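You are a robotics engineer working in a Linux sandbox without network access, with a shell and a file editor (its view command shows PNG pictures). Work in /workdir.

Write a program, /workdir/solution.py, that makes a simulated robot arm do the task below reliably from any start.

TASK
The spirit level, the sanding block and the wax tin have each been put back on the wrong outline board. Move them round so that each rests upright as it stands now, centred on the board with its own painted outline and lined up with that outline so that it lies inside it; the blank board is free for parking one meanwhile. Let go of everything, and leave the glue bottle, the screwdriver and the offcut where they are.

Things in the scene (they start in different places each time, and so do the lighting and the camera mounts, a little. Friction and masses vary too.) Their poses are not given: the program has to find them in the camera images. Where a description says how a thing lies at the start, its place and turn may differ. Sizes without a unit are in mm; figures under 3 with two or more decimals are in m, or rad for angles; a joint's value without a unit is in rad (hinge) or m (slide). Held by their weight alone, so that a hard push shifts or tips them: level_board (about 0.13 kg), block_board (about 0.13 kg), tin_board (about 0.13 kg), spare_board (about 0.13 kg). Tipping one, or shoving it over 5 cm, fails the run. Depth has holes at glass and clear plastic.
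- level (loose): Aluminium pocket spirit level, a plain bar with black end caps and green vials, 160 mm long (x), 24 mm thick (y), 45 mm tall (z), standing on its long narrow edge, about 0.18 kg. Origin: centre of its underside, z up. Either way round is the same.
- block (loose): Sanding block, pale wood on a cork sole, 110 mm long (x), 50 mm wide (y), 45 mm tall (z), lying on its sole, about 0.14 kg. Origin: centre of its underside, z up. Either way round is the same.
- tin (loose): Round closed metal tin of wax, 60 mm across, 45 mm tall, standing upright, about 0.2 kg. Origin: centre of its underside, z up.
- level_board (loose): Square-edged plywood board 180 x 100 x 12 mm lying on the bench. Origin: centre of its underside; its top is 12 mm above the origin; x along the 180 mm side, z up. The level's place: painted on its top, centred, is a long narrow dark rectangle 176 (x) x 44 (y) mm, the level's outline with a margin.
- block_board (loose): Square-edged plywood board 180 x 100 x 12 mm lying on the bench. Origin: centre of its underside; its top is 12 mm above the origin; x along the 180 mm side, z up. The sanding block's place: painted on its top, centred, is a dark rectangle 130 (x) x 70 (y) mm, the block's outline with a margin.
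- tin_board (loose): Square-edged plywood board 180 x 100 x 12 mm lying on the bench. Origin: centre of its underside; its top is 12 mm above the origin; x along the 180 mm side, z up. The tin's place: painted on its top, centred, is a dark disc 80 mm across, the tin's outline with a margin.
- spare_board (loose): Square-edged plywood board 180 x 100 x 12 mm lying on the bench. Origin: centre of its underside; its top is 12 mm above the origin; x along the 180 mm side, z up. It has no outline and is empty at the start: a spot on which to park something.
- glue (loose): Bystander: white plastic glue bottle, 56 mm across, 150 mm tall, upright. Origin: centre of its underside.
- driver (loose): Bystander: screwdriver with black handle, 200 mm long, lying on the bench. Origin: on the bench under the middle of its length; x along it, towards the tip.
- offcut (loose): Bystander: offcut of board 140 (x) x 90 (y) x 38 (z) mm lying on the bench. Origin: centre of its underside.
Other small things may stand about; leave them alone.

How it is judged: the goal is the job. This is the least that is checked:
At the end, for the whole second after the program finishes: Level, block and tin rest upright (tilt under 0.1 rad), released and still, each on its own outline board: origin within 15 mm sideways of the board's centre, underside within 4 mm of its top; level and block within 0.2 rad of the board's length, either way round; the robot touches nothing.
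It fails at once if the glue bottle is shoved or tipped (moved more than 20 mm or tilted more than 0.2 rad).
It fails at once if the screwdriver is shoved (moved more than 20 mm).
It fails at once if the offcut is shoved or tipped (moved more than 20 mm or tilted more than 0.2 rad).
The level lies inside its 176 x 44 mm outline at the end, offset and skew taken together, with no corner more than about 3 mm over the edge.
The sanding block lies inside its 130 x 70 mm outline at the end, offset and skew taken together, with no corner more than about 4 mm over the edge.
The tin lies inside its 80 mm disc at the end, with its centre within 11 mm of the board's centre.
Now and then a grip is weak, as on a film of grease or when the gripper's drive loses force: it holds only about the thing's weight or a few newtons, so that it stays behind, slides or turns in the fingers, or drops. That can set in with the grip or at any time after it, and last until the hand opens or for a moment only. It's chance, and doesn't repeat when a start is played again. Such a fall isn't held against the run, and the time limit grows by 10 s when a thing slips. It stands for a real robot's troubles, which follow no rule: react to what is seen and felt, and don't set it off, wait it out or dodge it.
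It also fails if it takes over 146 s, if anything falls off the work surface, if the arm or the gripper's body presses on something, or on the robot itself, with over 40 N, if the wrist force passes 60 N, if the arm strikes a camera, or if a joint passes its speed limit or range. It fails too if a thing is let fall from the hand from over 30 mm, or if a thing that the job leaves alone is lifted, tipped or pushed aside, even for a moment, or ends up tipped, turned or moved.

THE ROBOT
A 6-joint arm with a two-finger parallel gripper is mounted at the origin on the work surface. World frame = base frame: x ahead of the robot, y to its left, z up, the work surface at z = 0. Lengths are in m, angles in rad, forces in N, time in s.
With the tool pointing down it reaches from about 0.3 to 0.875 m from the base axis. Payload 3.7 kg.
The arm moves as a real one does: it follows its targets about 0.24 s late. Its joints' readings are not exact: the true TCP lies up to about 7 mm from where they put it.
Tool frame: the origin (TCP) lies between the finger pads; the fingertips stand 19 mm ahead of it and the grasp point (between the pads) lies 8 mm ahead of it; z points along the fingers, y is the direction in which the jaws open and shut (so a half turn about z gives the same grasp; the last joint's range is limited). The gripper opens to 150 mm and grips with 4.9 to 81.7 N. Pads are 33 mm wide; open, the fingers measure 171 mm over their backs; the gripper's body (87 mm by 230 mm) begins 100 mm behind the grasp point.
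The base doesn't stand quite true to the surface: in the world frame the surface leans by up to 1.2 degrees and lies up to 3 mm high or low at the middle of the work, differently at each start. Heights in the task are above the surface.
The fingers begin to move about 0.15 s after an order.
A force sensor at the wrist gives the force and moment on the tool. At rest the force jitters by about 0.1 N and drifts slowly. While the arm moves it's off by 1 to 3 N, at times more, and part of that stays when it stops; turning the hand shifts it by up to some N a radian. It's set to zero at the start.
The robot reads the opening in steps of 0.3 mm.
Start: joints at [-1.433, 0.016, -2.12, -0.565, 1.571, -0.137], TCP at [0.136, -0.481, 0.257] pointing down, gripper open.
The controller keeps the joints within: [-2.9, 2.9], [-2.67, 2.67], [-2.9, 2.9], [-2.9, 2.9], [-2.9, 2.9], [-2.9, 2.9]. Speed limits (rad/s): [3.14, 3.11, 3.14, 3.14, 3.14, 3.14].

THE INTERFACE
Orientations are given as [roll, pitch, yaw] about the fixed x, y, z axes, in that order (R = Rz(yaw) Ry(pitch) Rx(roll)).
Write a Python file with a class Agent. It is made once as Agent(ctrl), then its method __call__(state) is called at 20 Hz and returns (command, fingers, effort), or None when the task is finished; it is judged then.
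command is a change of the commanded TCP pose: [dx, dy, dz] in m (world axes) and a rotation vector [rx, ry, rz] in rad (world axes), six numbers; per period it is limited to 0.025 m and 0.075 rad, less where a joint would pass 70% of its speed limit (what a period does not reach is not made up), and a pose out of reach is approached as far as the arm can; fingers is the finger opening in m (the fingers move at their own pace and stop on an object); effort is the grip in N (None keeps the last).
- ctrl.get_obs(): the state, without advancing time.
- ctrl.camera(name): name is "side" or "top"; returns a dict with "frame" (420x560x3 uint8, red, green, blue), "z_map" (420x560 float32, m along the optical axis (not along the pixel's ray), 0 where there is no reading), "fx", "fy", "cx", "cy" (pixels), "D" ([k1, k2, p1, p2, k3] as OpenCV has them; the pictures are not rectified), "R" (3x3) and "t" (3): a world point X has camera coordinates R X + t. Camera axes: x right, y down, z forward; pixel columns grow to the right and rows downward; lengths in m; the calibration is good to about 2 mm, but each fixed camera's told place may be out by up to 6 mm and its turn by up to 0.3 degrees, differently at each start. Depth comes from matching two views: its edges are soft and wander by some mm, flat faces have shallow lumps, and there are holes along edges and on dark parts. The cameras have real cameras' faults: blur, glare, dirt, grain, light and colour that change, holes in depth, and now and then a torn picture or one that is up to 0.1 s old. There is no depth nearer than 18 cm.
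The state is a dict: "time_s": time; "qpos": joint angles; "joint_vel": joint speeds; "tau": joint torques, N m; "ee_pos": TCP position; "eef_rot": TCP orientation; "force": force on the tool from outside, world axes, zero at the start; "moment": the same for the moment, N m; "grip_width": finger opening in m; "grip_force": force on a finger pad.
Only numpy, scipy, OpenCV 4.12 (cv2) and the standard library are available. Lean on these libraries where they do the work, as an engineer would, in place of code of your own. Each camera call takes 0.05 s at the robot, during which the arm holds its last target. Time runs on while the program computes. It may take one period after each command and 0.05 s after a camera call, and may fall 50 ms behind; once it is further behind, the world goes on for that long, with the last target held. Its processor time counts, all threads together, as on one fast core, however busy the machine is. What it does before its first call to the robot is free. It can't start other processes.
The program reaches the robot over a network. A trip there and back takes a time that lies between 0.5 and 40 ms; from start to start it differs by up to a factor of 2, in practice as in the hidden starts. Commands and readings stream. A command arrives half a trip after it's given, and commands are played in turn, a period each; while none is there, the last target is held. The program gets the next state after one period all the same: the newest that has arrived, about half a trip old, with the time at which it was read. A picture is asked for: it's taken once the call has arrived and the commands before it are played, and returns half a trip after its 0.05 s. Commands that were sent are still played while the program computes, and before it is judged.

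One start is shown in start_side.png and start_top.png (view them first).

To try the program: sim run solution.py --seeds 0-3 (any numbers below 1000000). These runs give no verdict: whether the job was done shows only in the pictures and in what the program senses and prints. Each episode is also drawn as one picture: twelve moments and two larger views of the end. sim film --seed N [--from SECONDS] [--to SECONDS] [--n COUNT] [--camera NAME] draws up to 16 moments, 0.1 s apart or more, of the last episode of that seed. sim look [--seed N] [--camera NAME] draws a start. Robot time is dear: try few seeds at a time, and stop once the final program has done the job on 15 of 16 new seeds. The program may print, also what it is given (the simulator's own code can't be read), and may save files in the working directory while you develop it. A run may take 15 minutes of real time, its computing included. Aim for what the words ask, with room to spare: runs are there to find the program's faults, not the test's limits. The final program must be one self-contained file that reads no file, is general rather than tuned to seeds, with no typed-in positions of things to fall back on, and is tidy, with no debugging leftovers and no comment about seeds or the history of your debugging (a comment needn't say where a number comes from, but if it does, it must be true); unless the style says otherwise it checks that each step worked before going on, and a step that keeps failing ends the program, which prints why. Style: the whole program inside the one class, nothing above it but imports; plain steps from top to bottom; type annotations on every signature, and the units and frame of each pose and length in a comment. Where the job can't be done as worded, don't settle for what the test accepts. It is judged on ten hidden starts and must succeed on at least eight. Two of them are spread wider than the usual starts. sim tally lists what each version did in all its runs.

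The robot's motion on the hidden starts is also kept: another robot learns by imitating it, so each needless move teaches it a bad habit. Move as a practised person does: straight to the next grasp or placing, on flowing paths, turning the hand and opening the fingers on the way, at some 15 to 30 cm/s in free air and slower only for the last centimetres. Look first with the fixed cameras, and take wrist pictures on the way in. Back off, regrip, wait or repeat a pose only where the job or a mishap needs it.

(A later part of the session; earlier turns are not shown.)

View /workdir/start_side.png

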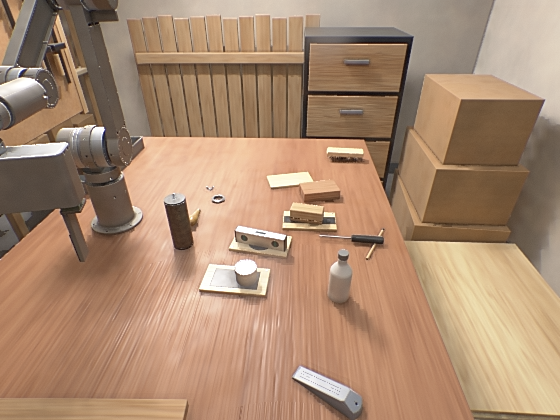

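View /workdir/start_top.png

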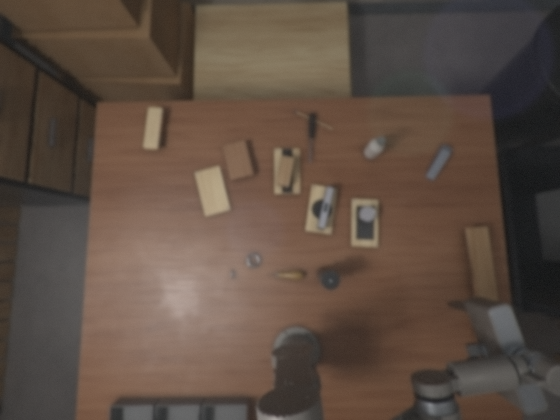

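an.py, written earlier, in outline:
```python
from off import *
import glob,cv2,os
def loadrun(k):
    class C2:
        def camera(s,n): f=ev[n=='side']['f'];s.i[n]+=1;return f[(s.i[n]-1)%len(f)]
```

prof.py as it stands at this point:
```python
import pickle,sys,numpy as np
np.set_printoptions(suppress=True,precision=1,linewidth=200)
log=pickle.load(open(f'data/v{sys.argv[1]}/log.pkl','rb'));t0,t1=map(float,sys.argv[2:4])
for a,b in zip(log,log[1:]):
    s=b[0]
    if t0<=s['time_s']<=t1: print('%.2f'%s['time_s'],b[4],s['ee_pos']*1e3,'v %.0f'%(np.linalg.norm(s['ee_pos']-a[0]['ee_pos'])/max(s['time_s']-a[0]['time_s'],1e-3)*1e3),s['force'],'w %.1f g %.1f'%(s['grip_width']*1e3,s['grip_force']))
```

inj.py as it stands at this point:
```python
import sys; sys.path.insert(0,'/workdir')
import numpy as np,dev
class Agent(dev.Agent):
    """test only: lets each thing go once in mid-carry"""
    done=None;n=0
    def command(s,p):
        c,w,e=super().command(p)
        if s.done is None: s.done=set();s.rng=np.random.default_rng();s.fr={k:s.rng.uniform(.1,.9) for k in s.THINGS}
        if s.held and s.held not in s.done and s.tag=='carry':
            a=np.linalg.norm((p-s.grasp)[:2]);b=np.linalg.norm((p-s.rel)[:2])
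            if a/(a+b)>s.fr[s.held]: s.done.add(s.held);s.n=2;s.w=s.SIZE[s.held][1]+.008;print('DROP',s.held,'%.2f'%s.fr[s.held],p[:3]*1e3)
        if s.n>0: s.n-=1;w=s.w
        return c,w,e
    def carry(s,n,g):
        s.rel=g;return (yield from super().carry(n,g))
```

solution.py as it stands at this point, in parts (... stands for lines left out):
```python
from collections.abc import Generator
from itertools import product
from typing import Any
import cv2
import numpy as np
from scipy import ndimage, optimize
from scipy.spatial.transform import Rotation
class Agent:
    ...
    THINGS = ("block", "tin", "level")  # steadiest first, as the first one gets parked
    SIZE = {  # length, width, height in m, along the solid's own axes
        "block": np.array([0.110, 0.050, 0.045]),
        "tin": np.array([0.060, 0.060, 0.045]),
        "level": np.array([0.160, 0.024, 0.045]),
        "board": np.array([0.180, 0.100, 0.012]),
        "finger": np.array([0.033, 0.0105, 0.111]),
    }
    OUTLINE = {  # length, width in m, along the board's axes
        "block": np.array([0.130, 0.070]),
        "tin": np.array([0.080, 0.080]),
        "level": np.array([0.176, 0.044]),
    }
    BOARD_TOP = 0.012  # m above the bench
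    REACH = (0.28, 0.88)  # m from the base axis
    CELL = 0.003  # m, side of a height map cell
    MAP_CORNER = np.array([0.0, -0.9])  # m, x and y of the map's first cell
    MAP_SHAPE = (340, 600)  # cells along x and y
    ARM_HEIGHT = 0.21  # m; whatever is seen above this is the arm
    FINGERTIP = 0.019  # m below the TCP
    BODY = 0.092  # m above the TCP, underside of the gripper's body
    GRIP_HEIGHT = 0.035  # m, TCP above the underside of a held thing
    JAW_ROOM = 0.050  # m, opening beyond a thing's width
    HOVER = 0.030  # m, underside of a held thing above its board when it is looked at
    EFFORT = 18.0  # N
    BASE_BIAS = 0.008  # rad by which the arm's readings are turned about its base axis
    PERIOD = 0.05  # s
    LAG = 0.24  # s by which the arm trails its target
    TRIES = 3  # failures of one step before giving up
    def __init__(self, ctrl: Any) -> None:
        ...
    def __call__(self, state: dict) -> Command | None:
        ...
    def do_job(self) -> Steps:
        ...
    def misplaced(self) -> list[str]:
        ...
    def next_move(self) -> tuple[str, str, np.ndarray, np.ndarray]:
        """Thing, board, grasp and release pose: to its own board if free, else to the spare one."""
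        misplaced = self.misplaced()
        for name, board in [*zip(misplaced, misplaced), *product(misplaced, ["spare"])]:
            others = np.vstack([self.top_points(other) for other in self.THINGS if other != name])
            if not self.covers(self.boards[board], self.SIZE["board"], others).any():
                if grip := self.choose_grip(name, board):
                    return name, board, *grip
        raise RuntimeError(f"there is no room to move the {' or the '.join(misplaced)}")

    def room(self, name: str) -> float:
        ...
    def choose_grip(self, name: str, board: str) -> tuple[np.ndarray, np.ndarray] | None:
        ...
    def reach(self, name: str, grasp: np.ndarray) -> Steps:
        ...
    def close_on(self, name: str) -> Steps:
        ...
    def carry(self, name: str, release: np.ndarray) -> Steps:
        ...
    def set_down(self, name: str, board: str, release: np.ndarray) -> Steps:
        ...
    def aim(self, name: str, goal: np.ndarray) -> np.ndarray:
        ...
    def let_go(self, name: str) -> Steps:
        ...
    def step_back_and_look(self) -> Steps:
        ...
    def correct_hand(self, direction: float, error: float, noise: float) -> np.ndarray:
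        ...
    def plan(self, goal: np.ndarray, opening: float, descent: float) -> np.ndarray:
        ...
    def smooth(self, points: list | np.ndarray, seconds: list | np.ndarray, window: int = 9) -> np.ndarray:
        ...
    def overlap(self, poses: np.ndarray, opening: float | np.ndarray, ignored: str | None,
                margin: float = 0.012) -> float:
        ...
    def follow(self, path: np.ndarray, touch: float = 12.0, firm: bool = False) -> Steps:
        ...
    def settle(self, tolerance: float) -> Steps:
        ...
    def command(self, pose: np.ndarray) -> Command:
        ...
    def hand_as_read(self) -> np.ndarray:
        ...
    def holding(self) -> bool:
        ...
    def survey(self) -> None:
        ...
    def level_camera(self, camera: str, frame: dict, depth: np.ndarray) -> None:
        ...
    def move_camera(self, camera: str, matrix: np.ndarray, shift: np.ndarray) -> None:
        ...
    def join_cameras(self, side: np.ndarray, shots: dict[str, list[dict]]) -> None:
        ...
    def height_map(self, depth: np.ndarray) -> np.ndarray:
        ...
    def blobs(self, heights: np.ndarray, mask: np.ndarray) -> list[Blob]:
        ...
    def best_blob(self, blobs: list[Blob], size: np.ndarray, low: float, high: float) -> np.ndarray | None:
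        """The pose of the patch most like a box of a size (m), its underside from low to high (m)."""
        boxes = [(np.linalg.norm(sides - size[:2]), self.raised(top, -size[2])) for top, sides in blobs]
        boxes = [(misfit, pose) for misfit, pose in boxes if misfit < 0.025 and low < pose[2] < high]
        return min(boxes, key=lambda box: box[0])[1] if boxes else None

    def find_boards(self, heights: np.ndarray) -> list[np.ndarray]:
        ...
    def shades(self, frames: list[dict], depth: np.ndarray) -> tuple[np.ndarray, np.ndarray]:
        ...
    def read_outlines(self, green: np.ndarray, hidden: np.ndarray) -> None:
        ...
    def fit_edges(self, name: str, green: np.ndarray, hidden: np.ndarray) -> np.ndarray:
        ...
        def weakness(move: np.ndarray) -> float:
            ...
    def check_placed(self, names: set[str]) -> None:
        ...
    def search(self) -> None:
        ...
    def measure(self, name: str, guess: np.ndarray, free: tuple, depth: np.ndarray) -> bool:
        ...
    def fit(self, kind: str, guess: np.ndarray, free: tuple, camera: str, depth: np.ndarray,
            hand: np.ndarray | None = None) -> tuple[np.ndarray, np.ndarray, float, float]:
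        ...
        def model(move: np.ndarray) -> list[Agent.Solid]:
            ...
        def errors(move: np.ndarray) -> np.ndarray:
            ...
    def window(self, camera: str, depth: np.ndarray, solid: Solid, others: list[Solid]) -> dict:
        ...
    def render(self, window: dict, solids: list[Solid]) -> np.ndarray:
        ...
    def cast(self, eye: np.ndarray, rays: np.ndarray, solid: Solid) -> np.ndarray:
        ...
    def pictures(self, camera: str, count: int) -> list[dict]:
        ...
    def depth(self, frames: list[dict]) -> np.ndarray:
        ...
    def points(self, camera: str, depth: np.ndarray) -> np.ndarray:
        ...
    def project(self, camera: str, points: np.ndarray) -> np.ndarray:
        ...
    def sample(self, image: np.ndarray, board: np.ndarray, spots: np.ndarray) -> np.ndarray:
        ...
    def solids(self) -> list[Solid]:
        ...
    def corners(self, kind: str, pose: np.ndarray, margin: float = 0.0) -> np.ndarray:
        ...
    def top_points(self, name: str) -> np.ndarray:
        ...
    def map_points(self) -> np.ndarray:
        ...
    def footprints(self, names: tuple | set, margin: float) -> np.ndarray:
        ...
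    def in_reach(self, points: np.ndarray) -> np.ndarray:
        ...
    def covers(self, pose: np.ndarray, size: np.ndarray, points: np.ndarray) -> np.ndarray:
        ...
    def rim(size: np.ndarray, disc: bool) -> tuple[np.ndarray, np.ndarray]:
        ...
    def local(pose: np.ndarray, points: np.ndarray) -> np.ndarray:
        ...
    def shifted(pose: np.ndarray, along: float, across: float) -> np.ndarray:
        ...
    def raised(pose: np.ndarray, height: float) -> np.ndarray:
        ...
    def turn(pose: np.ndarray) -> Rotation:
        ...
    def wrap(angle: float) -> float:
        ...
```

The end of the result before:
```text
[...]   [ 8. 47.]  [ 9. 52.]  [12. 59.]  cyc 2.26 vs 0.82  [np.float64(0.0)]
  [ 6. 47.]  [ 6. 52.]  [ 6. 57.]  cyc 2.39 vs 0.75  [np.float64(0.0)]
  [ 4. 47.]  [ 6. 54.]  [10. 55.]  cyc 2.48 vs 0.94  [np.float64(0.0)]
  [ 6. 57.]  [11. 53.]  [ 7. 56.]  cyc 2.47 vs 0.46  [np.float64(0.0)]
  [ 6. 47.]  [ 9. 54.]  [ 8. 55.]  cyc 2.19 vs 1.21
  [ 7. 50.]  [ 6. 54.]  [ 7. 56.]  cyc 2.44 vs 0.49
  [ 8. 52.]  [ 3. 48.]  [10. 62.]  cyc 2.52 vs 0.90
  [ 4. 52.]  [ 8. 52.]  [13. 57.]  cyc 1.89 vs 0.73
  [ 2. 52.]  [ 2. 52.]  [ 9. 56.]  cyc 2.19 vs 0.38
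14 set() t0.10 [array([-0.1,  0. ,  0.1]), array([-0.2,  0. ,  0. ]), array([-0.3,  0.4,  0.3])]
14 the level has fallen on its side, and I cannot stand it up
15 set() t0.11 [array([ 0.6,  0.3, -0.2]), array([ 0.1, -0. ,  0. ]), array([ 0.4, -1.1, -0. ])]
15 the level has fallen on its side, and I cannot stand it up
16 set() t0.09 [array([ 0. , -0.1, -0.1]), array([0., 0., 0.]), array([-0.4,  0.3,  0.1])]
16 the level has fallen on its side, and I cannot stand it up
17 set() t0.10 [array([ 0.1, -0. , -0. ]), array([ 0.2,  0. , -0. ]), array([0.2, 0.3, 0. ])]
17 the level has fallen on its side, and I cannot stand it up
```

```bash
cd /workdir; python3 - <<'E'
s=open('solution.py').read()
def rep(a,b):
    global s
    assert s.count(a)==1,(a,s.count(a));s=s.replace(a,b)
rep("""            others = np.vstack([self.top_points(other) for other in self.THINGS if other != name])
            if not self.covers(self.boards[board], self.SIZE["board"], others).any():
""","""            tops = np.vstack([self.top_points(thing) for thing in self.THINGS if thing != board])
            if not self.covers(self.boards[board], self.SIZE["board"], tops).any():
""")
rep("misfit < 0.025","misfit < 0.03")
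open('solution.py','w').write(s)
from an import *
T=[]
for k in range(14,18):
    a,ev,log=loadrun(k);f=[e for e in ev if e['cam']=='top' and len(e['f'])==3];h0=a.height_map(a.depth(ev[0]['f']))
    T.append(np.hstack([cv2.applyColorMap(np.uint8(np.clip(128+(a.height_map(a.depth(e['f']))-h0)*6000,0,255))[::-1,::-1][:280,100:500],cv2.COLORMAP_JET) for e in(f[0],f[1],f[-1])]))
cv2.imwrite('a.png',np.vstack(T))
E
sed -i 's/s.done=set();s.rng/s.done={"level"};s.rng/' inj.py; sim run inj.py --seeds 17-20
```

View /workdir/a.png

```text
seed 17: ran (41.08 s, 0.81 s of it while the program computed)
  peaks (forces smoothed over 0.04 s; joint_speed as a share of its limit): {'wrist_N': 16.44, 'joint_speed': 0.3}
  printed:
    data/v21
    2.9 reach block True [2.9 0. ]
    DROP block 0.65 [525.7 -70.4  94.8]
    5.5 carry FAILED block [ 579.9   10.4   95.7 -306.     0. ]
    No proper hold on the block at 5.5 s; finding it
      7.1 carry top block [ 0.   7.2  0.  -2.1  0. ]  vis 1.00 agr 0.14
      7.1 carry top tin [ 0.1 -0.7  0.   0.   0. ]  vis 1.00 agr 1.00
      7.1 carry top level [-0.3  0.5  0.   0.4  0. ]  vis 0.97 agr 1.00
      7.1 carry top block [-2.   1.3 -0.6  0.3  1.4]  vis 1.00 agr 1.00
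      7.1 carry top board [-1.7  0.5  0.   0.5  0. ]  vis 0.98 agr 1.00
      7.1 carry top board [ 0.9 -0.9  0.   0.2  0. ]  vis 0.88 agr 1.00
      7.1 carry top board [-0.3 -1.   0.   0.2  0. ]  vis 1.00 agr 1.00
    9.5 reach level True [3.5 0. ]
      14.7 set side level [ 2.9  1.2 -1.1  0.   1.2] [-3.9  1.8] vis 0.85 agr 1.00
      14.7 set side level [ 0.5  0.1 -0.9  0.   0. ] [-3.9  1.9] vis 0.86 agr 1.00
    16.0 set level level True dz 1.2 Fpk 17
    18.2 reach tin True [-5.1  0. ]
      18.4 carry top level [ 4.1 -1.9  0.  -1.8  0. ]  vis 0.58 agr 1.00
    DROP tin 0.21 [ 582.1 -104.4  102. ]
    20.1 carry FAILED tin [566.1  -7.7 102.  -88.7   0. ]
    No proper hold on the tin at 20.1 s; finding it
      21.6 carry top block [-1.   0.7  0.   1.3  0. ]  vis 1.00 agr 1.00
      21.6 carry top tin [-2.1  4.1  0.   0.   0. ]  vis 1.00 agr 0.19
      21.6 carry top level [ 3.3 -2.5  0.  -1.3  0. ]  vis 0.98 agr 1.00
      21.6 carry top tin [-0.  -1.1 -2.6  0.  -6. ]  vis 1.00 agr 0.98
      21.6 carry top board [-1.3  0.6  0.   0.4  0. ]  vis 1.00 agr 1.00
      21.6 carry top board [-0.3 -0.7  0.   0.6  0. ]  vis 1.00 agr 1.00
      21.6 carry top board [-0.3 -0.3  0.  -0.7  0. ]  vis 0.91 agr 1.00
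    23.3 reach block True [-13.1   1.4]
      25.8 set side block [-0.2  2.   1.1  0.  -0.9] [-3.6  1.7] vis 0.84 agr 1.00
      25.8 set side block [-0.4  0.2 -0.6  0.   0. ] [-3.3  1.9] vis 0.83 agr 1.00
    27.3 set block block True dz -1.9 Fpk 12
    29.2 reach tin True [ 4.4 -6. ]
      29.3 carry top block [ 3.3 -0.2  0.  -0.   0. ]  vis 0.91 agr 1.00
      32.9 set side tin [-5.9  5.8  3.2  0.   7.2] [-0.   6.2] vis 0.77 agr 1.00
      32.9 set side tin [ 2.6  1.1 -1.   0.   0. ] [1.3 7.2] vis 0.75 agr 1.00
    34.3 set tin tin True dz -1.1 Fpk 7
      36.0 after top block [-2.2 -0.2  0.  -0.   0. ]  vis 1.00 agr 1.00
      36.0 after top tin [-5.9  0.5  0.   0.   0. ]  vis 0.99 agr 1.00
      36.0 after top level [ 0.3  0.5  0.  -0.1  0. ]  vis 0.98 agr 1.00
    Done; room inside the outlines: block 8.9 mm, tin 4.1 mm, level 3.8 mm
    T 36.0
    TRUTH block [ 0.4 -0.5] 0.1 deg room 9.5
    TRUTH tin [-5.1 -0.1] 0.0 deg room 4.9
    TRUTH level [ 4.  -1.9] -1.2 deg room 3.7
    weak [[ 5.3  0. ]
     [20.   0. ]] 8
seed 18: ran (44.04 s, 0.94 s of it while the program computed)
  peaks (forces smoothed over 0.04 s; joint_speed as a share of its limit): {'wrist_N': 27.33, 'joint_speed': 0.35}
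  printed:
    data/v20
    4.8 reach block True [-17.6   0. ]
    DROP block 0.54 [526.5 134.3  93.9]
    6.8 carry FAILED block [610.2  85.6  95.4 -74.1   0. ]
    No proper hold on the block at 6.8 s; finding it
      8.4 carry top block [ 36.4 -11.9   0.   -0.5   0. ]  vis 0.54 agr 0.19
      8.4 carry top tin [1.2 0.  0.  0.  0. ]  vis 1.00 agr 1.00
      8.4 carry top level [0.1 0.3 0.  0.1 0. ]  vis 0.97 agr 1.00
      8.4 carry top block [-12.9   0.4   0.8  -9.    1.8]  vis 0.66 agr 1.00
      8.4 carry top board [ 0.1  0.1  0.  -0.8  0. ]  vis 0.99 agr 0.99
      8.4 carry top board [ 1.8 -1.5  0.   1.1  0. ]  vis 0.90 agr 1.00
      8.4 carry top board [-0.9  0.2  0.   1.6  0. ]  vis 0.62 agr 0.98
      10.3 carry top block [ 0.7 -2.   0.   0.8  0. ]  vis 1.00 agr 0.18
      10.3 carry top tin [-0.9  1.5  0.   0.   0. ]  vis 1.00 agr 1.00
      10.3 carry top level [ 2.   0.1  0.  -0.5  0. ]  vis 0.75 agr 1.00
      10.3 carry top block [-1.9 -1.8 -0.4 -0.6 -0.7]  vis 1.00 agr 1.00
      10.3 carry top board [-1.2 -0.6  0.  -1.1  0. ]  vis 0.64 agr 1.00
      10.3 carry top board [ 1.4 -0.6  0.   0.8  0. ]  vis 0.65 agr 1.00
      10.3 carry top board [-0.6 -1.   0.   0.8  0. ]  vis 1.00 agr 0.99
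    11.8 reach level True [11.1  0. ]
      15.4 set side level [-3.3 -1.4  4.7  0.  -1.1] [ 3.7 -3.5] vis 0.93 agr 0.95
      15.4 set side level [-0.6  1.2 -0.7  0.   0. ] [ 3.8 -2.5] vis 0.93 agr 0.97
    16.8 set level level True dz -0.5 Fpk 19
    20.4 reach tin True [-16.7   0. ]
      20.6 carry top level [ 0.8  6.8  0.  -1.2  0. ]  vis 0.96 agr 0.99
    DROP tin 0.86 [ 472.8 -265.6   95. ]
    22.4 carry FAILED tin [ 471.  -240.3   78.1 -291.8    0. ]
    No proper hold on the tin at 22.4 s; finding it
      24.2 carry top block [ 0.2  0.   0.  -0.9  0. ]  vis 1.00 agr 1.00
      24.2 carry top tin [-3.  11.4  0.   0.   0. ]  vis 1.00 agr 0.20
      24.2 carry top level [-0.  -0.5  0.  -0.3  0. ]  vis 0.97 agr 0.99
      24.2 carry top tin [-2.4  4.1  1.3  0.   3.7]  vis 1.00 agr 1.00
      24.2 carry top board [-0.6  0.4  0.  -0.4  0. ]  vis 0.99 agr 1.00
      24.2 carry top board [ 0.8 -0.9  0.  -0.1  0. ]  vis 0.97 agr 1.00
      24.2 carry top board [-0.8 -0.4  0.   0.7  0. ]  vis 0.92 agr 1.00
    26.6 reach block True [-9.2 -0.7]
    Weak grip on the block at 27.6 s; gripping afresh
      32.3 set side block [ 0.9 -1.1 -2.4  0.   1. ] [-3.1 -1.3] vis 0.64 agr 1.00
      32.3 set side block [ 0.2  0.3 -0.8  0.   0. ] [-3.2 -1. ] vis 0.64 agr 1.00
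    33.6 set block block True dz 6.1 Fpk 10
    35.4 reach tin True [3.2 3.7]
      35.5 carry top block [-1.8 -1.3  0.  -1.1  0. ]  vis 0.39 agr 1.00
      37.3 set side tin [ 0.4 -0.5  3.5  0.  -1.7] [-1.5 -0.6] vis 0.65 agr 1.00
      37.3 set side tin [-0.9  0.2 -0.6  0.   0. ] [-1.5 -0.3] vis 0.65 agr 1.00
    38.5 set tin tin True dz 1.6 Fpk 4
      40.4 after top block [-2.  -1.6  0.  -0.3  0. ]  vis 1.00 agr 1.00
      40.4 after top tin [ 0.9 -0.4  0.   0.   0. ]  vis 1.00 agr 1.00
      40.4 after top level [0.3 0.1 0.  0.1 0. ]  vis 0.97 agr 1.00
    Done; room inside the outlines: block 7.8 mm, tin 9.0 mm, level 4.0 mm
    T 40.4
    TRUTH block [-1.7 -2.3] -0.3 deg room 7.4
    TRUTH tin [ 0.1 -0.9] -0.0 deg room 9.0
    TRUTH level [-1.3  4.9] -0.5 deg room 4.4
    weak [[ 6.6  0. ]
     [27.6 10.4]] 9
seed 19: ran (40.28 s, 0.88 s of it while the program computed)
  peaks (forces smoothed over 0.04 s; joint_speed as a share of its limit): {'wrist_N': 14.35, 'joint_speed': 0.3}
  printed:
    data/v18
    5.0 reach block True [-24.5   0. ]
    DROP block 0.46 [535.9 154.1  93.3]
    6.8 carry FAILED block [ 576.6   68.9   95.4 -435.6    0. ]
    No proper hold on the block at 6.8 s; finding it
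      8.4 carry top block [-0.2 -0.1  0.   0.1  0. ]  vis 1.00 agr 0.16
      8.4 carry top tin [1.1 0.5 0.  0.  0. ]  vis 1.00 agr 1.00
      8.4 carry top level [-0.  -0.1  0.   0.1  0. ]  vis 0.97 agr 1.00
      8.4 carry top block [ 1.5 -3.8 -0.7  1.3 -2.3]  vis 0.90 agr 1.00
      8.4 carry top board [-0.1  0.3  0.   0.2  0. ]  vis 0.97 agr 1.00
      8.4 carry top board [ 0.  -0.7  0.  -1.5  0. ]  vis 0.89 agr 1.00
      8.4 carry top board [1.2 0.6 0.  0.1 0. ]  vis 1.00 agr 1.00
    10.9 reach level True [-12.9   0. ]
      14.9 set side level [-2.5  4.9  1.5  0.  -1.4] [-3.  5.] vis 0.88 agr 0.98
      14.9 set side level [-1.8 -3.   1.7  0.   0. ] [-2.3  1.2] vis 0.87 agr 0.99
    16.2 set level level True dz 0.3 Fpk 15
    19.2 reach tin True [-17.9   0. ]
      19.4 carry top level [2.8 3.1 0.  0.1 0. ]  vis 0.97 agr 1.00
    DROP tin 0.30 [ 553.3 -246.7   90.8]
    20.7 carry FAILED tin [ 526.4 -321.7   92.9 -311.7    0. ]
    No proper hold on the tin at 20.7 s; finding it
      22.3 carry top block [ 1.6 -0.9  0.   0.2  0. ]  vis 1.00 agr 1.00
      22.3 carry top tin [-17.5 -27.4   0.    0.    0. ]  vis 1.00 agr 0.60
      22.3 carry top level [ 0.3  0.6  0.  -0.8  0. ]  vis 0.97 agr 1.00
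      22.3 carry top tin [ 1.4 -3.9 -0.4  0.  -9.5]  vis 1.00 agr 1.00
      22.3 carry top board [1.2 0.2 0.  0.1 0. ]  vis 0.99 agr 1.00
      22.3 carry top board [ 0.5 -0.4  0.  -1.6  0. ]  vis 1.00 agr 1.00
      22.3 carry top board [-1.   0.3  0.   1.   0. ]  vis 0.95 agr 1.00
    24.1 reach tin True [-17.9  -9.5]
      26.2 set side tin [-7.3  1.8  7.7  0.  -2.6] [ 5.5 -2.3] vis 0.63 agr 0.97
      26.2 set side tin [-1.   0.8 -1.4  0.   0. ] [ 5.6 -1.8] vis 0.65 agr 0.98
    27.6 set tin tin True dz -0.7 Fpk 4
    30.6 reach block True [-20.3  -2.3]
      30.7 carry top tin [-1.7  0.3  0.   0.   0. ]  vis 0.94 agr 0.99
      33.6 set side block [-6.6 -2.7  2.3  0.   4.7] [ 4.  -2.3] vis 0.83 agr 1.00
      33.6 set side block [ 2.2  0.  -0.4  0.   0. ] [ 3.7 -2.4] vis 0.86 agr 0.99
    34.8 set block block True dz 1.3 Fpk 5
      36.4 after top block [ 2.6 -2.1  0.  -0.2  0. ]  vis 1.00 agr 1.00
      36.4 after top tin [-0.3 -0.3  0.   0.   0. ]  vis 1.00 agr 1.00
      36.4 after top level [-0.7 -0.3  0.   0.4  0. ]  vis 0.97 agr 1.00
    Done; room inside the outlines: block 7.4 mm, tin 8.0 mm, level 6.3 mm
    T 36.4
    TRUTH block [ 2.1 -3. ] 0.8 deg room 6.2
    TRUTH tin [-2.  -0.9] -0.0 deg room 7.8
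    TRUTH level [1.6 3.7] -0.1 deg room 6.2
    weak [[ 6.7  0. ]
     [20.7  0. ]] 8
seed 20: ran (35.4 s, 0.82 s of it while the program computed)
  peaks (forces smoothed over 0.04 s; joint_speed as a share of its limit): {'wrist_N': 15.0, 'joint_speed': 0.35}
  printed:
    data/v19
    3.0 reach block True [-7.7  0. ]
    DROP block 0.30 [ 416.8 -159.2  112. ]
    5.2 carry FAILED block [415.6 -61.2 112.  -97.5   0. ]
    No proper hold on the block at 5.2 s; finding it
      6.5 carry top block [0.8 8.2 0.  1.8 0. ]  vis 1.00 agr 0.15
      6.5 carry top tin [-0.4 -0.3  0.   0.   0. ]  vis 1.00 agr 1.00
      6.5 carry top level [1.1 0.  0.  0.1 0. ]  vis 0.98 agr 0.99
      6.5 carry top block [-0.5  1.   0.1 -1.3 -3.6]  vis 0.99 agr 1.00
      6.5 carry top board [-1.2 -1.7  0.   0.5  0. ]  vis 0.99 agr 1.00
      6.5 carry top board [ 1.9 -0.6  0.  -0.3  0. ]  vis 0.85 agr 1.00
      6.5 carry top board [ 1.1 -0.6  0.   0.1  0. ]  vis 1.00 agr 1.00
    8.8 reach level True [-7.4  0. ]
      11.3 set side level [-0.4 -4.8  0.6  0.   1.2] [ 2.8 -4.7] vis 0.66 agr 0.99
      11.3 set side level [ 0.5  0.5 -1.2  0.   0. ] [ 2.5 -4.3] vis 0.68 agr 0.99
    12.7 set level level True dz 0.6 Fpk 15
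    15.6 reach tin True [0.9 0. ]
      15.7 carry top level [ 1.9 -7.1  0.   0.2  0. ]  vis 0.95 agr 1.00
    DROP tin 0.29 [636.9 -79.3  92.5]
    17.2 carry FAILED tin [ 590.7 -164.5   94.5   15.7    0. ]
    No proper hold on the tin at 17.2 s; finding it
      18.8 carry top block [-0.6 -4.8  0.   7.   0. ]  vis 0.02 agr 1.00
      18.8 carry top tin [-0.2  0.2  0.   0.   0. ]  vis 1.00 agr 0.22
      18.8 carry top level [-0.5  0.4  0.   0.2  0. ]  vis 0.97 agr 1.00
      18.8 carry top tin [-1.4 -1.3 -0.7  0.  -0.7]  vis 1.00 agr 1.00
      18.8 carry top board [-1.  -1.3  0.   0.4  0. ]  vis 1.00 agr 1.00
      18.8 carry top board [ 2.1 -0.5  0.   0.5  0. ]  vis 0.99 agr 1.00
      18.8 carry top board [1.8 0.4 0.  1.  0. ]  vis 0.90 agr 1.00
    20.2 reach block True [-7.7 -3.6]
      23.1 set side block [-5.   4.3 -2.6  0.   2.8] [-1.6  5.5] vis 0.97 agr 1.00
      23.1 set side block [ 0.6  0.7 -0.   0.   0. ] [-1.7  6. ] vis 0.97 agr 0.99
    24.2 set block block True dz 4.5 Fpk 6
    26.0 reach tin True [42.3 -0.7]
      26.2 carry top block [-1.3  0.3  0.   1.8  0. ]  vis 0.84 agr 1.00
      28.4 set side tin [-0.9  1.2  0.8  0.  -4.2] [-0.1  1.9] vis 0.96 agr 0.97
      28.4 set side tin [-0.8 -1.  -0.1  0.   0. ] [-0.1  1.6] vis 0.97 agr 0.97
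    29.8 set tin tin True dz -1.4 Fpk 11
      31.5 after top block [-0.1  0.6  0.  -0.5  0. ]  vis 1.00 agr 1.00
      31.5 after top tin [-0.6 -5.   0.   0.   0. ]  vis 1.00 agr 1.00
      31.5 after top level [-0.5  0.3  0.  -0.8  0. ]  vis 0.79 agr 1.00
    Done; room inside the outlines: block 7.5 mm, tin 4.9 mm, level 4.7 mm
    T 31.5
    TRUTH block [-0.8  1.3] 0.6 deg room 8.2
    TRUTH tin [-0.1 -5.1] 0.0 deg room 4.9
    TRUTH level [ 2.7 -4.7] -0.3 deg room 4.9
    weak [[ 5.   0. ]
     [17.2  0. ]] 8
seed 17 drawn, picture: /workdir/pics/film_37_17.png
seed 18 drawn, picture: /workdir/pics/film_37_18.png
seed 19 drawn, picture: /workdir/pics/film_37_19.png
seed 20 drawn, picture: /workdir/pics/film_37_20.png
4 run
```

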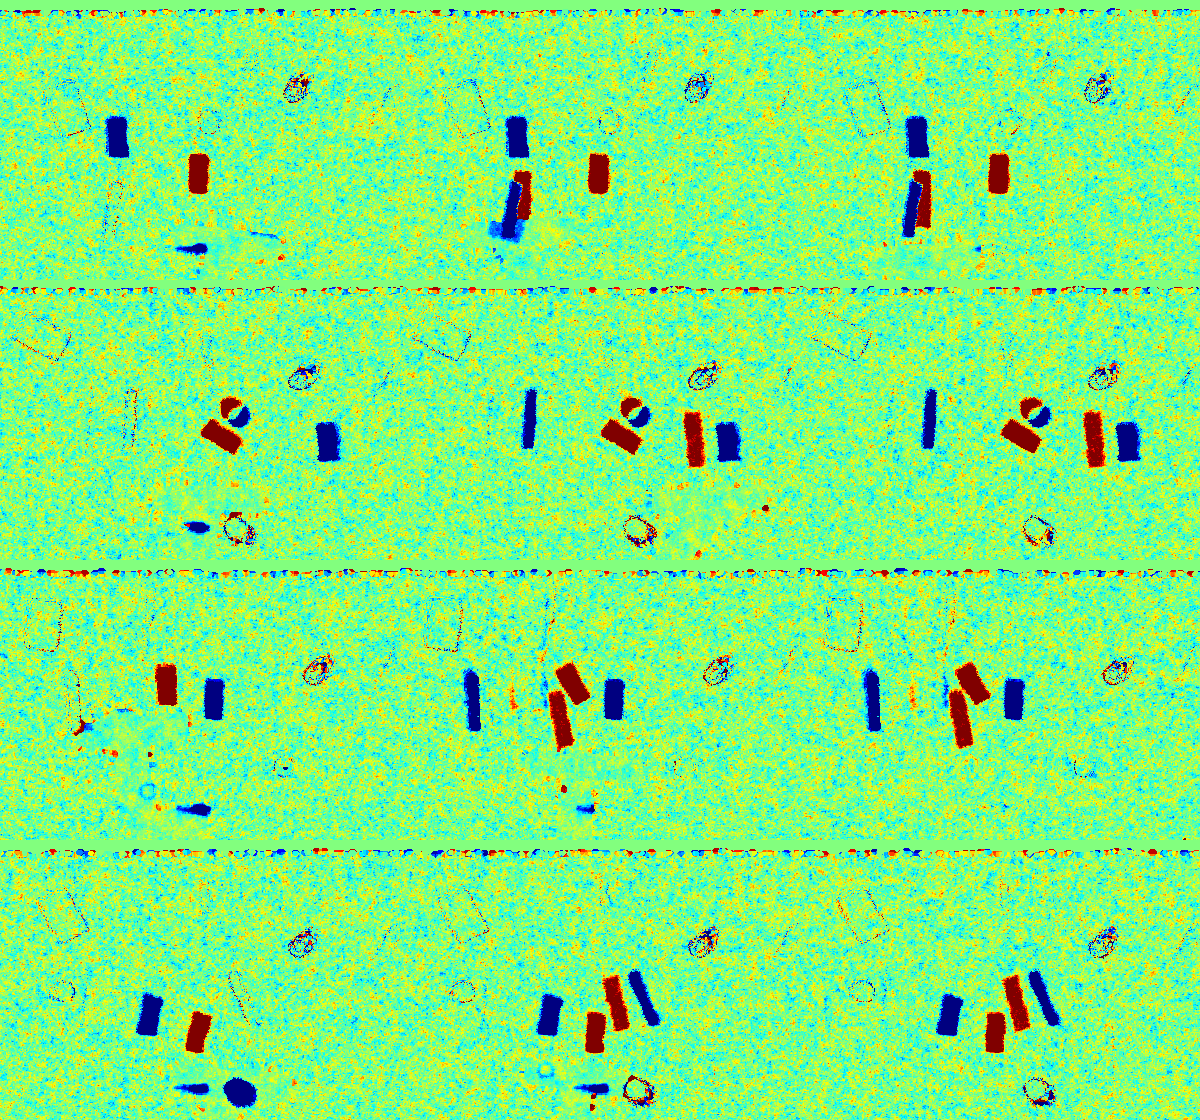

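```bash
cd /workdir; python3 -c "
import pickle,numpy as np
log=pickle.load(open('data/v20/log.pkl','rb'))
print([(round(l[0]['time_s'],2),l[4],round(np.linalg.norm(l[0]['force']))) for l in log if np.linalg.norm(l[0]['force'])>12])"; python3 prof.py 20 26.4 29.6; sim tally | tail -2; sed -n 1,330p solution.py
```

```text
[(16.5, 'set', 13), (16.55, 'set', 20), (16.6, 'set', 19), (28.1, 'carry', 24), (28.15, 'carry', 26), (28.2, 'carry', 29), (28.25, 'carry', 27), (28.3, 'carry', 16)]
26.40 pick [502.4 144.4  64.3] v 118 [ 1.4 -0.8  0.2] w 100.1 g 0.0
26.45 pick [503.1 145.6  59.1] v 106 [ 0.5 -1.4 -0.8] w 100.1 g 0.0
26.50 pick [503.5 146.3  54.6] v 92 [ 0.4  0.3 -0.5] w 100.1 g 0.0
26.55 pick [503.8 146.8  50.9] v 73 [-0.9 -1.1 -0.6] w 100.1 g 0.0
26.60 pick [504.2 147.   48.3] v 54 [-0.7 -1.6 -0.8] w 100.1 g 0.0
26.65 carry [504.7 147.2  46.5] v 37 [-0.  -1.2 -0.5] w 100.1 g 0.0
26.70 carry [505.1 147.3  45.4] v 24 [ 0.  -1.3 -0.2] w 100.1 g 0.0
26.75 carry [505.5 147.4  44.8] v 15 [ 0.2 -1.2  0.2] w 100.1 g 0.0
26.80 carry [505.8 147.5  44.4] v 10 [ 0.3 -1.1 -0.1] w 100.1 g 0.0
26.85 carry [506.  147.5  44.1] v 7 [ 0.4 -0.8 -0. ] w 98.0 g 0.0
26.90 carry [506.1 147.6  43.9] v 5 [ 0.3 -0.9  0. ] w 91.5 g 0.0
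26.95 carry [506.2 147.6  43.8] v 4 [ 0.2 -1.1  0.1] w 83.7 g 0.0
27.00 carry [506.2 147.6  43.6] v 3 [ 0.1 -0.6 -0. ] w 75.1 g 0.0
27.05 carry [506.2 147.7  43.5] v 3 [ 0.2 -0.9 -0. ] w 66.5 g 0.0
27.10 carry [506.2 147.7  43.4] v 3 [ 0.2 -0.9  0.1] w 57.5 g 0.0
27.15 carry [506.2 147.6  43.3] v 2 [ 0.3 -0.7  0.6] w 50.4 g 17.9
27.20 carry [506.2 147.7  43.3] v 1 [-1.2 -1.5  2.4] w 50.4 g 17.8
27.25 carry [506.3 147.7  43.3] v 0 [-1.5 -1.3  2.9] w 50.4 g 17.8
27.30 carry [506.3 147.7  43.3] v 0 [-1.5 -1.5  3. ] w 50.4 g 17.8
27.35 carry [506.3 147.7  43.3] v 0 [-1.7 -1.3  3.2] w 50.4 g 17.8
27.40 carry [506.2 147.7  43.3] v 1 [ 0.8 -0.4 -0.4] w 50.4 g 17.8
27.45 carry [505.7 147.6  43.4] v 11 [ 0.2 -1.1 -1.5] w 50.4 g 17.8
27.50 carry [505.2 147.5  44.5] v 24 [-0.  -1.4 -2.5] w 50.4 g 17.8
27.55 carry [504.9 147.4  47.1] v 51 [ 0.8 -1.6 -2.2] w 50.1 g 10.4
27.60 carry [504.9 147.4  51. ] v 79 [ 1.  -0.6 -2.3] w 50.1 g 18.0
27.65 carry [505.1 147.3  56.2] v 103 [ 0.6  0.6 -1.9] w 50.1 g 18.0
27.70 carry [505.9 147.   61.4] v 107 [ 1.  -0.6 -0.8] w 50.1 g 18.0
27.75 carry [506.8 146.8  64.9] v 73 [ 1.  -1.1  0.7] w 50.1 g 18.0
27.80 carry [507.1 146.6  65.5] v 13 [ 0.6 -1.4 -0.2] w 50.1 g 18.0
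27.85 carry [507.1 146.5  63.9] v 31 [ 0.6 -0.4 -0.7] w 50.1 g 18.0
27.90 carry [507.3 146.5  61.1] v 58 [ 1.4 -0.3 -1.1] w 50.1 g 18.0
27.95 carry [507.2 146.5  56.9] v 84 [ 1.3 -1.  -2. ] w 50.1 g 18.0
28.00 carry [506.5 146.4  52.2] v 94 [ 0.9 -0.6 -2.8] w 50.1 g 18.0
28.05 carry [505.8 146.4  48.3] v 79 [ 0.2 -1.3 -2.4] w 50.1 g 18.0
28.10 carry [506.2 146.5  46.6] v 36 [-7.1 -4.6 23. ] w 50.1 g 18.1
28.15 carry [507.2 146.8  46.4] v 21 [-8.7 -4.3 23.9] w 50.1 g 18.1
28.20 carry [507.7 147.   46.3] v 11 [-10.   -4.1  27.4] w 50.1 g 18.1
28.25 carry [507.8 147.   46.3] v 2 [-9.  -3.4 24.9] w 50.1 g 18.1
28.30 carry [507.8 147.   46.4] v 1 [-4.4 -2.6 15.3] w 50.1 g 18.1
28.35 carry [507.2 147.   45.9] v 16 [-0.5 -0.2 -0.3] w 52.1 g 0.0
28.40 carry [506.4 146.9  45.2] v 20 [ 0.1 -1.3 -0.4] w 58.4 g 0.0
28.45 carry [506.1 146.9  45.1] v 7 [ 0.3 -0.9 -0.3] w 66.5 g 0.0
28.50 carry [506.  146.8  45.3] v 4 [ 0.3 -0.8 -0.2] w 74.8 g 0.0
28.55 carry [506.1 146.8  45.6] v 7 [ 0.1 -0.7  0. ] w 83.7 g 0.0
28.60 carry [506.1 146.7  45.9] v 7 [ 0.1 -0.4 -0. ] w 88.5 g 0.0
28.65 carry [506.2 146.6  46.2] v 6 [ 0.3 -0.9 -0.1] w 84.6 g 0.0
28.70 carry [506.2 146.5  46.4] v 4 [ 0.5 -1.  -0. ] w 77.5 g 0.0
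28.75 carry [506.2 146.5  46.6] v 3 [ 0.4 -1.2 -0.2] w 69.1 g 0.0
28.80 carry [506.3 146.4  46.7] v 2 [ 0.  -1.1 -0.3] w 60.5 g 0.0
28.85 carry [506.2 146.4  46.7] v 1 [ 0.8 -2.  -0.1] w 51.9 g 1.0
28.90 carry [506.2 146.4  46.7] v 1 [ 0.2 -1.2 -0.2] w 50.1 g 18.0
28.95 carry [506.2 146.4  46.7] v 1 [ 0.3 -0.8 -0.7] w 50.1 g 18.0
29.00 carry [506.2 146.4  46.7] v 1 [ 0.5 -0.8 -1. ] w 50.1 g 18.0
29.05 carry [506.1 146.4  46.7] v 1 [ 0.4 -0.9 -1.4] w 50.1 g 18.0
29.10 carry [506.  146.3  46.8] v 2 [ 0.4 -1.3 -1.7] w 50.1 g 18.0
29.15 carry [505.9 146.3  47. ] v 6 [ 0.6 -0.9 -1.8] w 50.1 g 18.0
29.20 carry [505.6 146.3  47.7] v 15 [-0.5 -1.3 -2.3] w 50.1 g 18.0
29.25 carry [505.2 146.2  49.2] v 30 [ 0.4 -1.  -1.8] w 50.1 g 18.0
29.30 carry [504.8 146.1  51.6] v 49 [-1.1 -0.9 -0.8] w 50.1 g 18.0
29.35 carry [504.6 145.9  55.3] v 75 [ 0.6 -1.  -1. ] w 50.1 g 18.0
29.40 carry [504.7 145.4  60.4] v 101 [ 0.7 -1.8 -2.3] w 50.1 g 18.0
29.45 carry [504.9 144.2  66.2] v 120 [ 0.4  1.  -3.7] w 50.1 g 18.0
29.50 carry [505.  142.   72.6] v 134 [ 0.5  1.4 -3.4] w 50.1 g 18.0
29.55 carry [505.1 138.6  79.2] v 150 [ 0.7  1.3 -3. ] w 50.1 g 18.0
29.60 carry [505.3 133.8  86.1] v 167 [ 1.2  0.4 -1.2] w 50.1 g 18.0
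version 8, inj.py: 4 runs, on seeds 17-20; peak wrist force 27 N, highest fall 54 mm, largest shift of a thing to be left alone 8 mm
The program as it stands hasn't run.
from collections.abc import Generator
from itertools import product
from typing import Any

import cv2
import numpy as np
from scipy import ndimage, optimize
from scipy.spatial.transform import Rotation


class Agent:
    """Moves the level, the sanding block and the wax tin onto their own outline boards.

    Lengths are in m, angles in rad, forces in N and times in s. Unless a comment says otherwise,
    places are in the bench frame: z up from the bench top, x and y close to the world's.
    A pose is [x, y, z, yaw, pitch] in that frame. For a solid it is that of the centre of its
    underside; for the hand it is that of the TCP, with the fingers pointing down at pitch 0.
    """

    Command = tuple[np.ndarray, float, float]  # TCP step (m, rad, world), opening (m), grip (N)
    Steps = Generator[Command, None, bool]  # one command a period, then whether the step worked
    Solid = tuple[str, np.ndarray]  # a key of SIZE and a pose
    Blob = tuple[np.ndarray, np.ndarray]  # pose of a top face; its length and width (m)

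    THINGS = ("block", "tin", "level")  # steadiest first, as the first one gets parked
    SIZE = {  # length, width, height in m, along the solid's own axes
        "block": np.array([0.110, 0.050, 0.045]),
        "tin": np.array([0.060, 0.060, 0.045]),
        "level": np.array([0.160, 0.024, 0.045]),
        "board": np.array([0.180, 0.100, 0.012]),
        "finger": np.array([0.033, 0.0105, 0.111]),
    }
    OUTLINE = {  # length, width in m, along the board's axes
        "block": np.array([0.130, 0.070]),
        "tin": np.array([0.080, 0.080]),
        "level": np.array([0.176, 0.044]),
    }
    BOARD_TOP = 0.012  # m above the bench
    REACH = (0.28, 0.88)  # m from the base axis
    CELL = 0.003  # m, side of a height map cell
    MAP_CORNER = np.array([0.0, -0.9])  # m, x and y of the map's first cell
    MAP_SHAPE = (340, 600)  # cells along x and y
    ARM_HEIGHT = 0.21  # m; whatever is seen above this is the arm
    FINGERTIP = 0.019  # m below the TCP
    BODY = 0.092  # m above the TCP, underside of the gripper's body
    GRIP_HEIGHT = 0.035  # m, TCP above the underside of a held thing
    JAW_ROOM = 0.050  # m, opening beyond a thing's width
    HOVER = 0.030  # m, underside of a held thing above its board when it is looked at
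    EFFORT = 18.0  # N
    BASE_BIAS = 0.008  # rad by which the arm's readings are turned about its base axis
    PERIOD = 0.05  # s
    LAG = 0.24  # s by which the arm trails its target
    TRIES = 3  # failures of one step before giving up

    def __init__(self, ctrl: Any) -> None:
        self.ctrl = ctrl
        self.state: dict = {}
        self.cameras: dict[str, dict] = {}
        self.boards: dict[str, np.ndarray] = {}  # poses, by outline or "spare"
        self.things: dict[str, np.ndarray] = {}  # poses where they last rested
        self.unchecked: set[str] = set()  # things not yet seen where they are meant to be
        self.clutter = np.zeros(self.MAP_SHAPE)  # m, height map of all that is left alone
        self.obstacles = np.zeros((0, 3))  # m, points on top of that clutter
        self.bench_turn = Rotation.identity()  # bench axes to world axes
        self.bench_origin = np.zeros(3)  # m, in the world frame as the arm reads it
        self.doubt = np.eye(2) * 0.004 ** 2  # m^2, covariance of that origin's x and y
        self.hand = np.zeros(5)  # commanded pose
        self.grasp = np.zeros(5)  # the hand's pose when it last closed
        self.opening = 0.150  # m, commanded
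        self.effort = self.EFFORT  # N, commanded
        self.held: str | None = None
        self.steps = self.do_job()

    def __call__(self, state: dict) -> Command | None:
        self.state = state
        try:
            return next(self.steps, None)
        except RuntimeError as reason:
            print(f"Stopped: {reason}")
            return None

    # ---- The job ----

    def do_job(self) -> Steps:
        """Survey the bench, then move things until each has been seen inside its outline."""
        for attempt in range(1, self.TRIES + 1):
            try:
                self.survey()
                break
            except RuntimeError:
                if attempt == self.TRIES:
                    raise
        tries = dict.fromkeys(self.THINGS, 0)
        while self.misplaced():
            name, board, grasp, release = self.next_move()
            if tries[name] == self.TRIES:
                raise RuntimeError(f"{self.TRIES} tries have not got the {name} into its place")
            worked = ((yield from self.reach(name, grasp))
                      and (yield from self.carry(name, release))
                      and (yield from self.set_down(name, board, release)))
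            if not worked or board == name:
                tries[name] += 1
            if not worked:
                print(f"No proper hold on the {name} at {self.state['time_s']:.1f} s; finding it")
                self.held, self.opening = None, self.SIZE[name][1] + self.JAW_ROOM
            if not worked or not self.misplaced():
                yield from self.step_back_and_look()
        print("Done; room inside the outlines: "
              + ", ".join(f"{name} {1000 * self.room(name):.1f} mm" for name in self.THINGS))
        return True

    def misplaced(self) -> list[str]:
        """The things that do not lie inside their own outlines."""
        return [name for name in self.THINGS if self.room(name) < 0.001]

    def next_move(self) -> tuple[str, str, np.ndarray, np.ndarray]:
        """Thing, board, grasp and release pose: to its own board if free, else to the spare one."""
        misplaced = self.misplaced()
        for name, board in [*zip(misplaced, misplaced), *product(misplaced, ["spare"])]:
            tops = np.vstack([self.top_points(thing) for thing in self.THINGS if thing != board])
            if not self.covers(self.boards[board], self.SIZE["board"], tops).any():
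                if grip := self.choose_grip(name, board):
                    return name, board, *grip
        raise RuntimeError(f"there is no room to move the {' or the '.join(misplaced)}")

    def room(self, name: str) -> float:
        """Least distance (m) from a thing to the edge of its outline; negative if it is over."""
        pose, board = self.things[name], self.boards[name]
        if name == "tin":
            return 0.010 - float(np.linalg.norm(pose[:2] - board[:2]))
        corners = self.local(board, self.corners(name, pose))
        return float(np.min(self.OUTLINE[name] / 2 - np.abs(corners)))

    def choose_grip(self, name: str, board: str) -> tuple[np.ndarray, np.ndarray] | None:
        """Hand poses for grasp and release: upright and central, unless a neighbour is too near."""
        start, end = self.things[name], self.boards[board]
        # An option: yaw at the grasp and at the release (rad), shift along the thing (m), lean (rad).
        if name == "tin":
            turns = sorted(product((0.0, 0.4, -0.4, 0.8, -0.8, 1.2, -1.2), repeat=2),
                           key=lambda pair: abs(pair[0]) + abs(pair[1] - pair[0]))
            yaw = np.clip(self.hand[3], -0.5, 0.5)
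            options = [(yaw + first, yaw + second, 0.0, 0.0) for first, second in turns]
        else:
            turn = self.wrap(end[3] - start[3])
            yaw = self.wrap(start[3] + turn / 2) - turn / 2
            skews = (0.0, -0.3, 0.3, -0.6, 0.6) if board == "spare" else (0.0,)
            options = [(yaw, yaw + turn + skew, side * shift, side * lean)
                       for shift, lean in ((0, 0), (0.01, 0.1), (0.015, 0.2), (0.025, 0.3), (0.035, 0.3))
                       for side in (1, -1) for skew in skews]
        # m, TCP above the underside; on the bare bench the fingertips must still clear the boards.
        height = max(self.GRIP_HEIGHT, self.BOARD_TOP + self.FINGERTIP + 0.010 - start[2])
        grips = []
        for yaw_from, yaw_to, shift, lean in options:
            grasp = np.array([*start[:2], start[2] + height, yaw_from, lean + start[4]])
            release = np.array([*end[:2], self.BOARD_TOP + height, yaw_to, lean])
            grips.append(np.array([self.shifted(grasp, shift, 0.0), self.shifted(release, shift, 0.0)]))
        for margin in (0.012, 0.006, 0.002):  # m
            for grip in grips:
                if self.overlap(grip, self.SIZE[name][1] + self.JAW_ROOM, name, margin) == 0:
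                    return grip[0], grip[1]
        return None

    def reach(self, name: str, grasp: np.ndarray) -> Steps:
        """Bring the open fingers down round a thing, setting their opening on the way."""
        opening = self.SIZE[name][1] + self.JAW_ROOM
        path = self.plan(grasp, opening, descent=0.040)
        clear = np.argmax(path[:, 2] > self.BOARD_TOP + self.GRIP_HEIGHT + 0.035)
        self.unchecked.add(name)
        if not (yield from self.follow(path[:clear])):
            return False
        self.opening = opening
        return (yield from self.follow(path[clear:])) and (yield from self.settle(0.006))

    def close_on(self, name: str) -> Steps:
        """Close the fingers on a thing, and use the moment to check the earlier placings."""
        self.opening, self.effort, self.grasp = 0.0, self.EFFORT, self.hand.copy()
        yield self.command(self.hand)
        self.check_placed(self.unchecked - {name})
        for _ in range(20):
            yield self.command(self.hand)
            if self.state["grip_force"] > 0.8 * self.EFFORT:
                break
        if abs(self.state["grip_width"] - self.SIZE[name][1]) < 0.003:
            self.held = name
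            return True
        yield from self.let_go(name)
        return False

    def carry(self, name: str, release: np.ndarray) -> Steps:
        """Grip a thing and carry it to above its board; if it lifts weakly, grip it afresh."""
        hover = self.raised(release, self.HOVER)
        for _ in range(self.TRIES):
            if not (yield from self.close_on(name)):
                return False
            path = self.plan(hover, self.SIZE[name][1], descent=0.020)
            lift = np.count_nonzero(np.linalg.norm((path - self.hand)[:, :2], axis=1) < 0.012)
            if (yield from self.follow(path[:lift], firm=True)):
                break
            if not self.holding():
                return False
            print(f"Weak grip on the {name} at {self.state['time_s']:.1f} s; gripping afresh")
            yield from self.follow(self.smooth([self.hand, self.grasp], [0.3], window=1), touch=8.0)
            yield from self.settle(0.004)
            yield from self.let_go(name)
        else:
            raise RuntimeError(f"the grip on the {name} stays weak")
        path = path[lift:]
        for _ in range(self.TRIES):
            if (yield from self.follow(path)):
                return True
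            if not self.holding():
                return False
            path = self.plan(hover, self.SIZE[name][1], descent=0.020)
        raise RuntimeError(f"the way is blocked for the {name}")

    def set_down(self, name: str, board: str, release: np.ndarray) -> Steps:
        """See how the thing sits in the hand, centre it, lower it until it touches and let go."""
        for _ in range(5):
            yield self.command(self.raised(self.hand, -0.002))
        goal = np.array([*self.boards[board][:2], self.BOARD_TOP, release[3], 0.0])
        release = self.aim(name, goal)
        near = self.raised(release, 0.005)
        floor = np.array([*release[:2], self.BOARD_TOP + self.GRIP_HEIGHT - 0.012, *release[3:]])
        approach = max(np.linalg.norm((near - self.hand)[:3]) / 0.06, abs(near[4] - self.hand[4]) / 0.6)
        creep = (near[2] - floor[2]) / 0.012  # s
        path = self.smooth([self.hand, near, floor], [approach, creep], window=1)
        slow = int((approach + self.LAG) / self.PERIOD)  # from here on the force is quiet
        if (yield from self.follow(path[:slow], touch=6.0)):
            yield from self.follow(path[slow:], touch=3.0)
        if not self.holding():
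            return False
        yield from self.let_go(name)
        self.things[name] = goal
        return True

    def aim(self, name: str, goal: np.ndarray) -> np.ndarray:
        """The hand's pose that rests the held thing on a goal, after a look from the side."""
        before = self.hand_as_read()
        depth = self.depth(self.pictures("side", 2))
        hand = (before + self.hand_as_read()) / 2
        along = self.local(self.grasp, self.things[name])[0]  # m, the thing's centre from the TCP
        height = self.grasp[2] - self.things[name][2]  # m, TCP above its underside
        pitch = 0.0  # rad, the thing's own
        guess = self.shifted(hand - [0, 0, height, 0, hand[4]], along, 0.0)
        seen, jaws, visible, match = self.fit(name, guess, (0, 1, 2, 4), "side", depth, hand)
        if abs(seen[4]) * self.SIZE[name][0] / 2 < 0.008:  # too little pitch to tell from noise
            seen[4] = 0.0
            seen, jaws, visible, match = self.fit(name, seen, (0, 1, 2), "side", depth, hand)
        if visible > 0.3 and match > 0.8:
            # A small surprise is mostly the camera's noise; a large one means the thing has slid.
            surprise = self.local(guess, seen)[0]  # m
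            along += surprise * np.clip(abs(surprise) / 0.015, 0.35, 1.0)
            height, pitch = max(height, hand[2] - seen[2]), seen[4]
            error = self.local(hand, jaws) + [self.FINGERTIP * np.sin(hand[4]), 0.0]  # m
            shift = self.correct_hand(hand[3], error[0], noise=0.003)
            shift += self.correct_hand(hand[3] + np.pi / 2, error[1], noise=0.005)
            along -= self.local(hand, hand + shift)[0]
        lean = np.clip(hand[4] - pitch, -0.35, 0.35)
        offset = self.turn(np.array([0, 0, 0, goal[3], lean - hand[4]])).apply([-along, 0, height])
        return np.array([*(goal[:3] + offset), goal[3], lean])

    def let_go(self, name: str) -> Steps:
        """Open the fingers until they are clear of the thing."""
        self.held, self.opening = None, self.SIZE[name][1] + self.JAW_ROOM
        for _ in range(30):
            yield self.command(self.hand)
            if self.state["grip_width"] > self.SIZE[name][1] + 0.006:
                return True
        raise RuntimeError("the fingers do not open")

    def step_back_and_look(self) -> Steps:
        """Draw the arm out of the top camera's way and see every thing that was moved."""
        bearing = np.arctan2(self.hand[1], self.hand[0])  # rad about the base axis
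        back = max(np.hypot(*self.hand[:2]) - 0.2, 0.32)  # m from it
        for radius, azimuth in ((back, bearing), (0.45, bearing - np.copysign(0.7, bearing)), (0.5, -1.3)):
            yaw = np.clip(self.hand[3], azimuth - 0.6, azimuth + 0.6)
            lookout = np.array([radius * np.cos(azimuth), radius * np.sin(azimuth), 0.16, yaw, 0.0])
            while self.overlap(lookout[None], self.opening, None, margin=0.03) > 0:
                lookout[2] += 0.01
            yield from self.follow(self.plan(lookout, self.opening, descent=0.0))
            yield from self.settle(0.020)
            self.search()
            if not self.unchecked:
                return True
        raise RuntimeError(f"the {' and the '.join(sorted(self.unchecked))} cannot be found upright")

    def correct_hand(self, direction: float, error: float, noise: float) -> np.ndarray:
        """Weigh in a sighting of the hand `error` (m) off along a direction (rad): a Kalman step.

        `noise` (m) is the sighting's spread. Returns the shift (m) given to the hand's pose.
        """
        unit = np.array([np.cos(direction), np.sin(direction)])
        gain = self.doubt @ unit / (unit @ self.doubt @ unit + noise ** 2)
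        self.doubt -= np.outer(gain, unit @ self.doubt)
        shift = np.append(gain * error, np.zeros(3))
        self.bench_origin -= self.bench_turn.apply(shift[:3])
        self.hand, self.grasp = self.hand + shift, self.grasp + shift
        return shift

    # ---- Motion ----

    def plan(self, goal: np.ndarray, opening: float, descent: float) -> np.ndarray:
        """Hand poses, one a period, on the lowest clear arch to a goal; descent (m) is plumb."""
        start = self.hand
        distance = np.linalg.norm((goal - start)[:2])  # m
        slope = min(0.5, 0.06 / max(distance, 1e-6))  # share of the way spent climbing
        rise = self.raised(start, np.clip(0.12 - start[2], 0.0, 0.040))
        drop = self.raised(goal, descent)
        paths = []
        for height in np.arange(min(rise[2], drop[2]) + 0.005, 0.30, 0.01):  # m, TCP at the top of the arch
            crest = [rise + share * (drop - rise) for share in (slope, 1 - slope)]
            for point in crest:
                point[2] = max(point[2], height)
            points = np.array([start, rise, *crest, drop, goal])
            legs = np.diff(points, axis=0)
            speeds = np.array([0.16, 0.24, 0.28, 0.24, 0.12])  # m/s
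            seconds = np.maximum(np.linalg.norm(legs[:, :3], axis=1) / speeds,
                                 np.abs(legs[:, 3:]).max(axis=1) / 1.2)
            path = self.smooth(points, seconds)
            lagging = ndimage.gaussian_filter1d(path, 2.5, axis=0, mode="nearest")
            openings = np.full((len(path), 1), opening)  # m
            if not self.held:
                openings[:len(path) // 2] = self.opening
            paths.append((round(self.overlap(lagging, openings, self.held), 3), path))
            if paths[-1][0] == 0:
                break
        return min(paths, key=lambda entry: entry[0])[1]

    def smooth(self, points: list | np.ndarray, seconds: list | np.ndarray, window: int = 9) -> np.ndarray:
        """Poses, one a period, along legs of given durations, rounded over `window` periods."""
```

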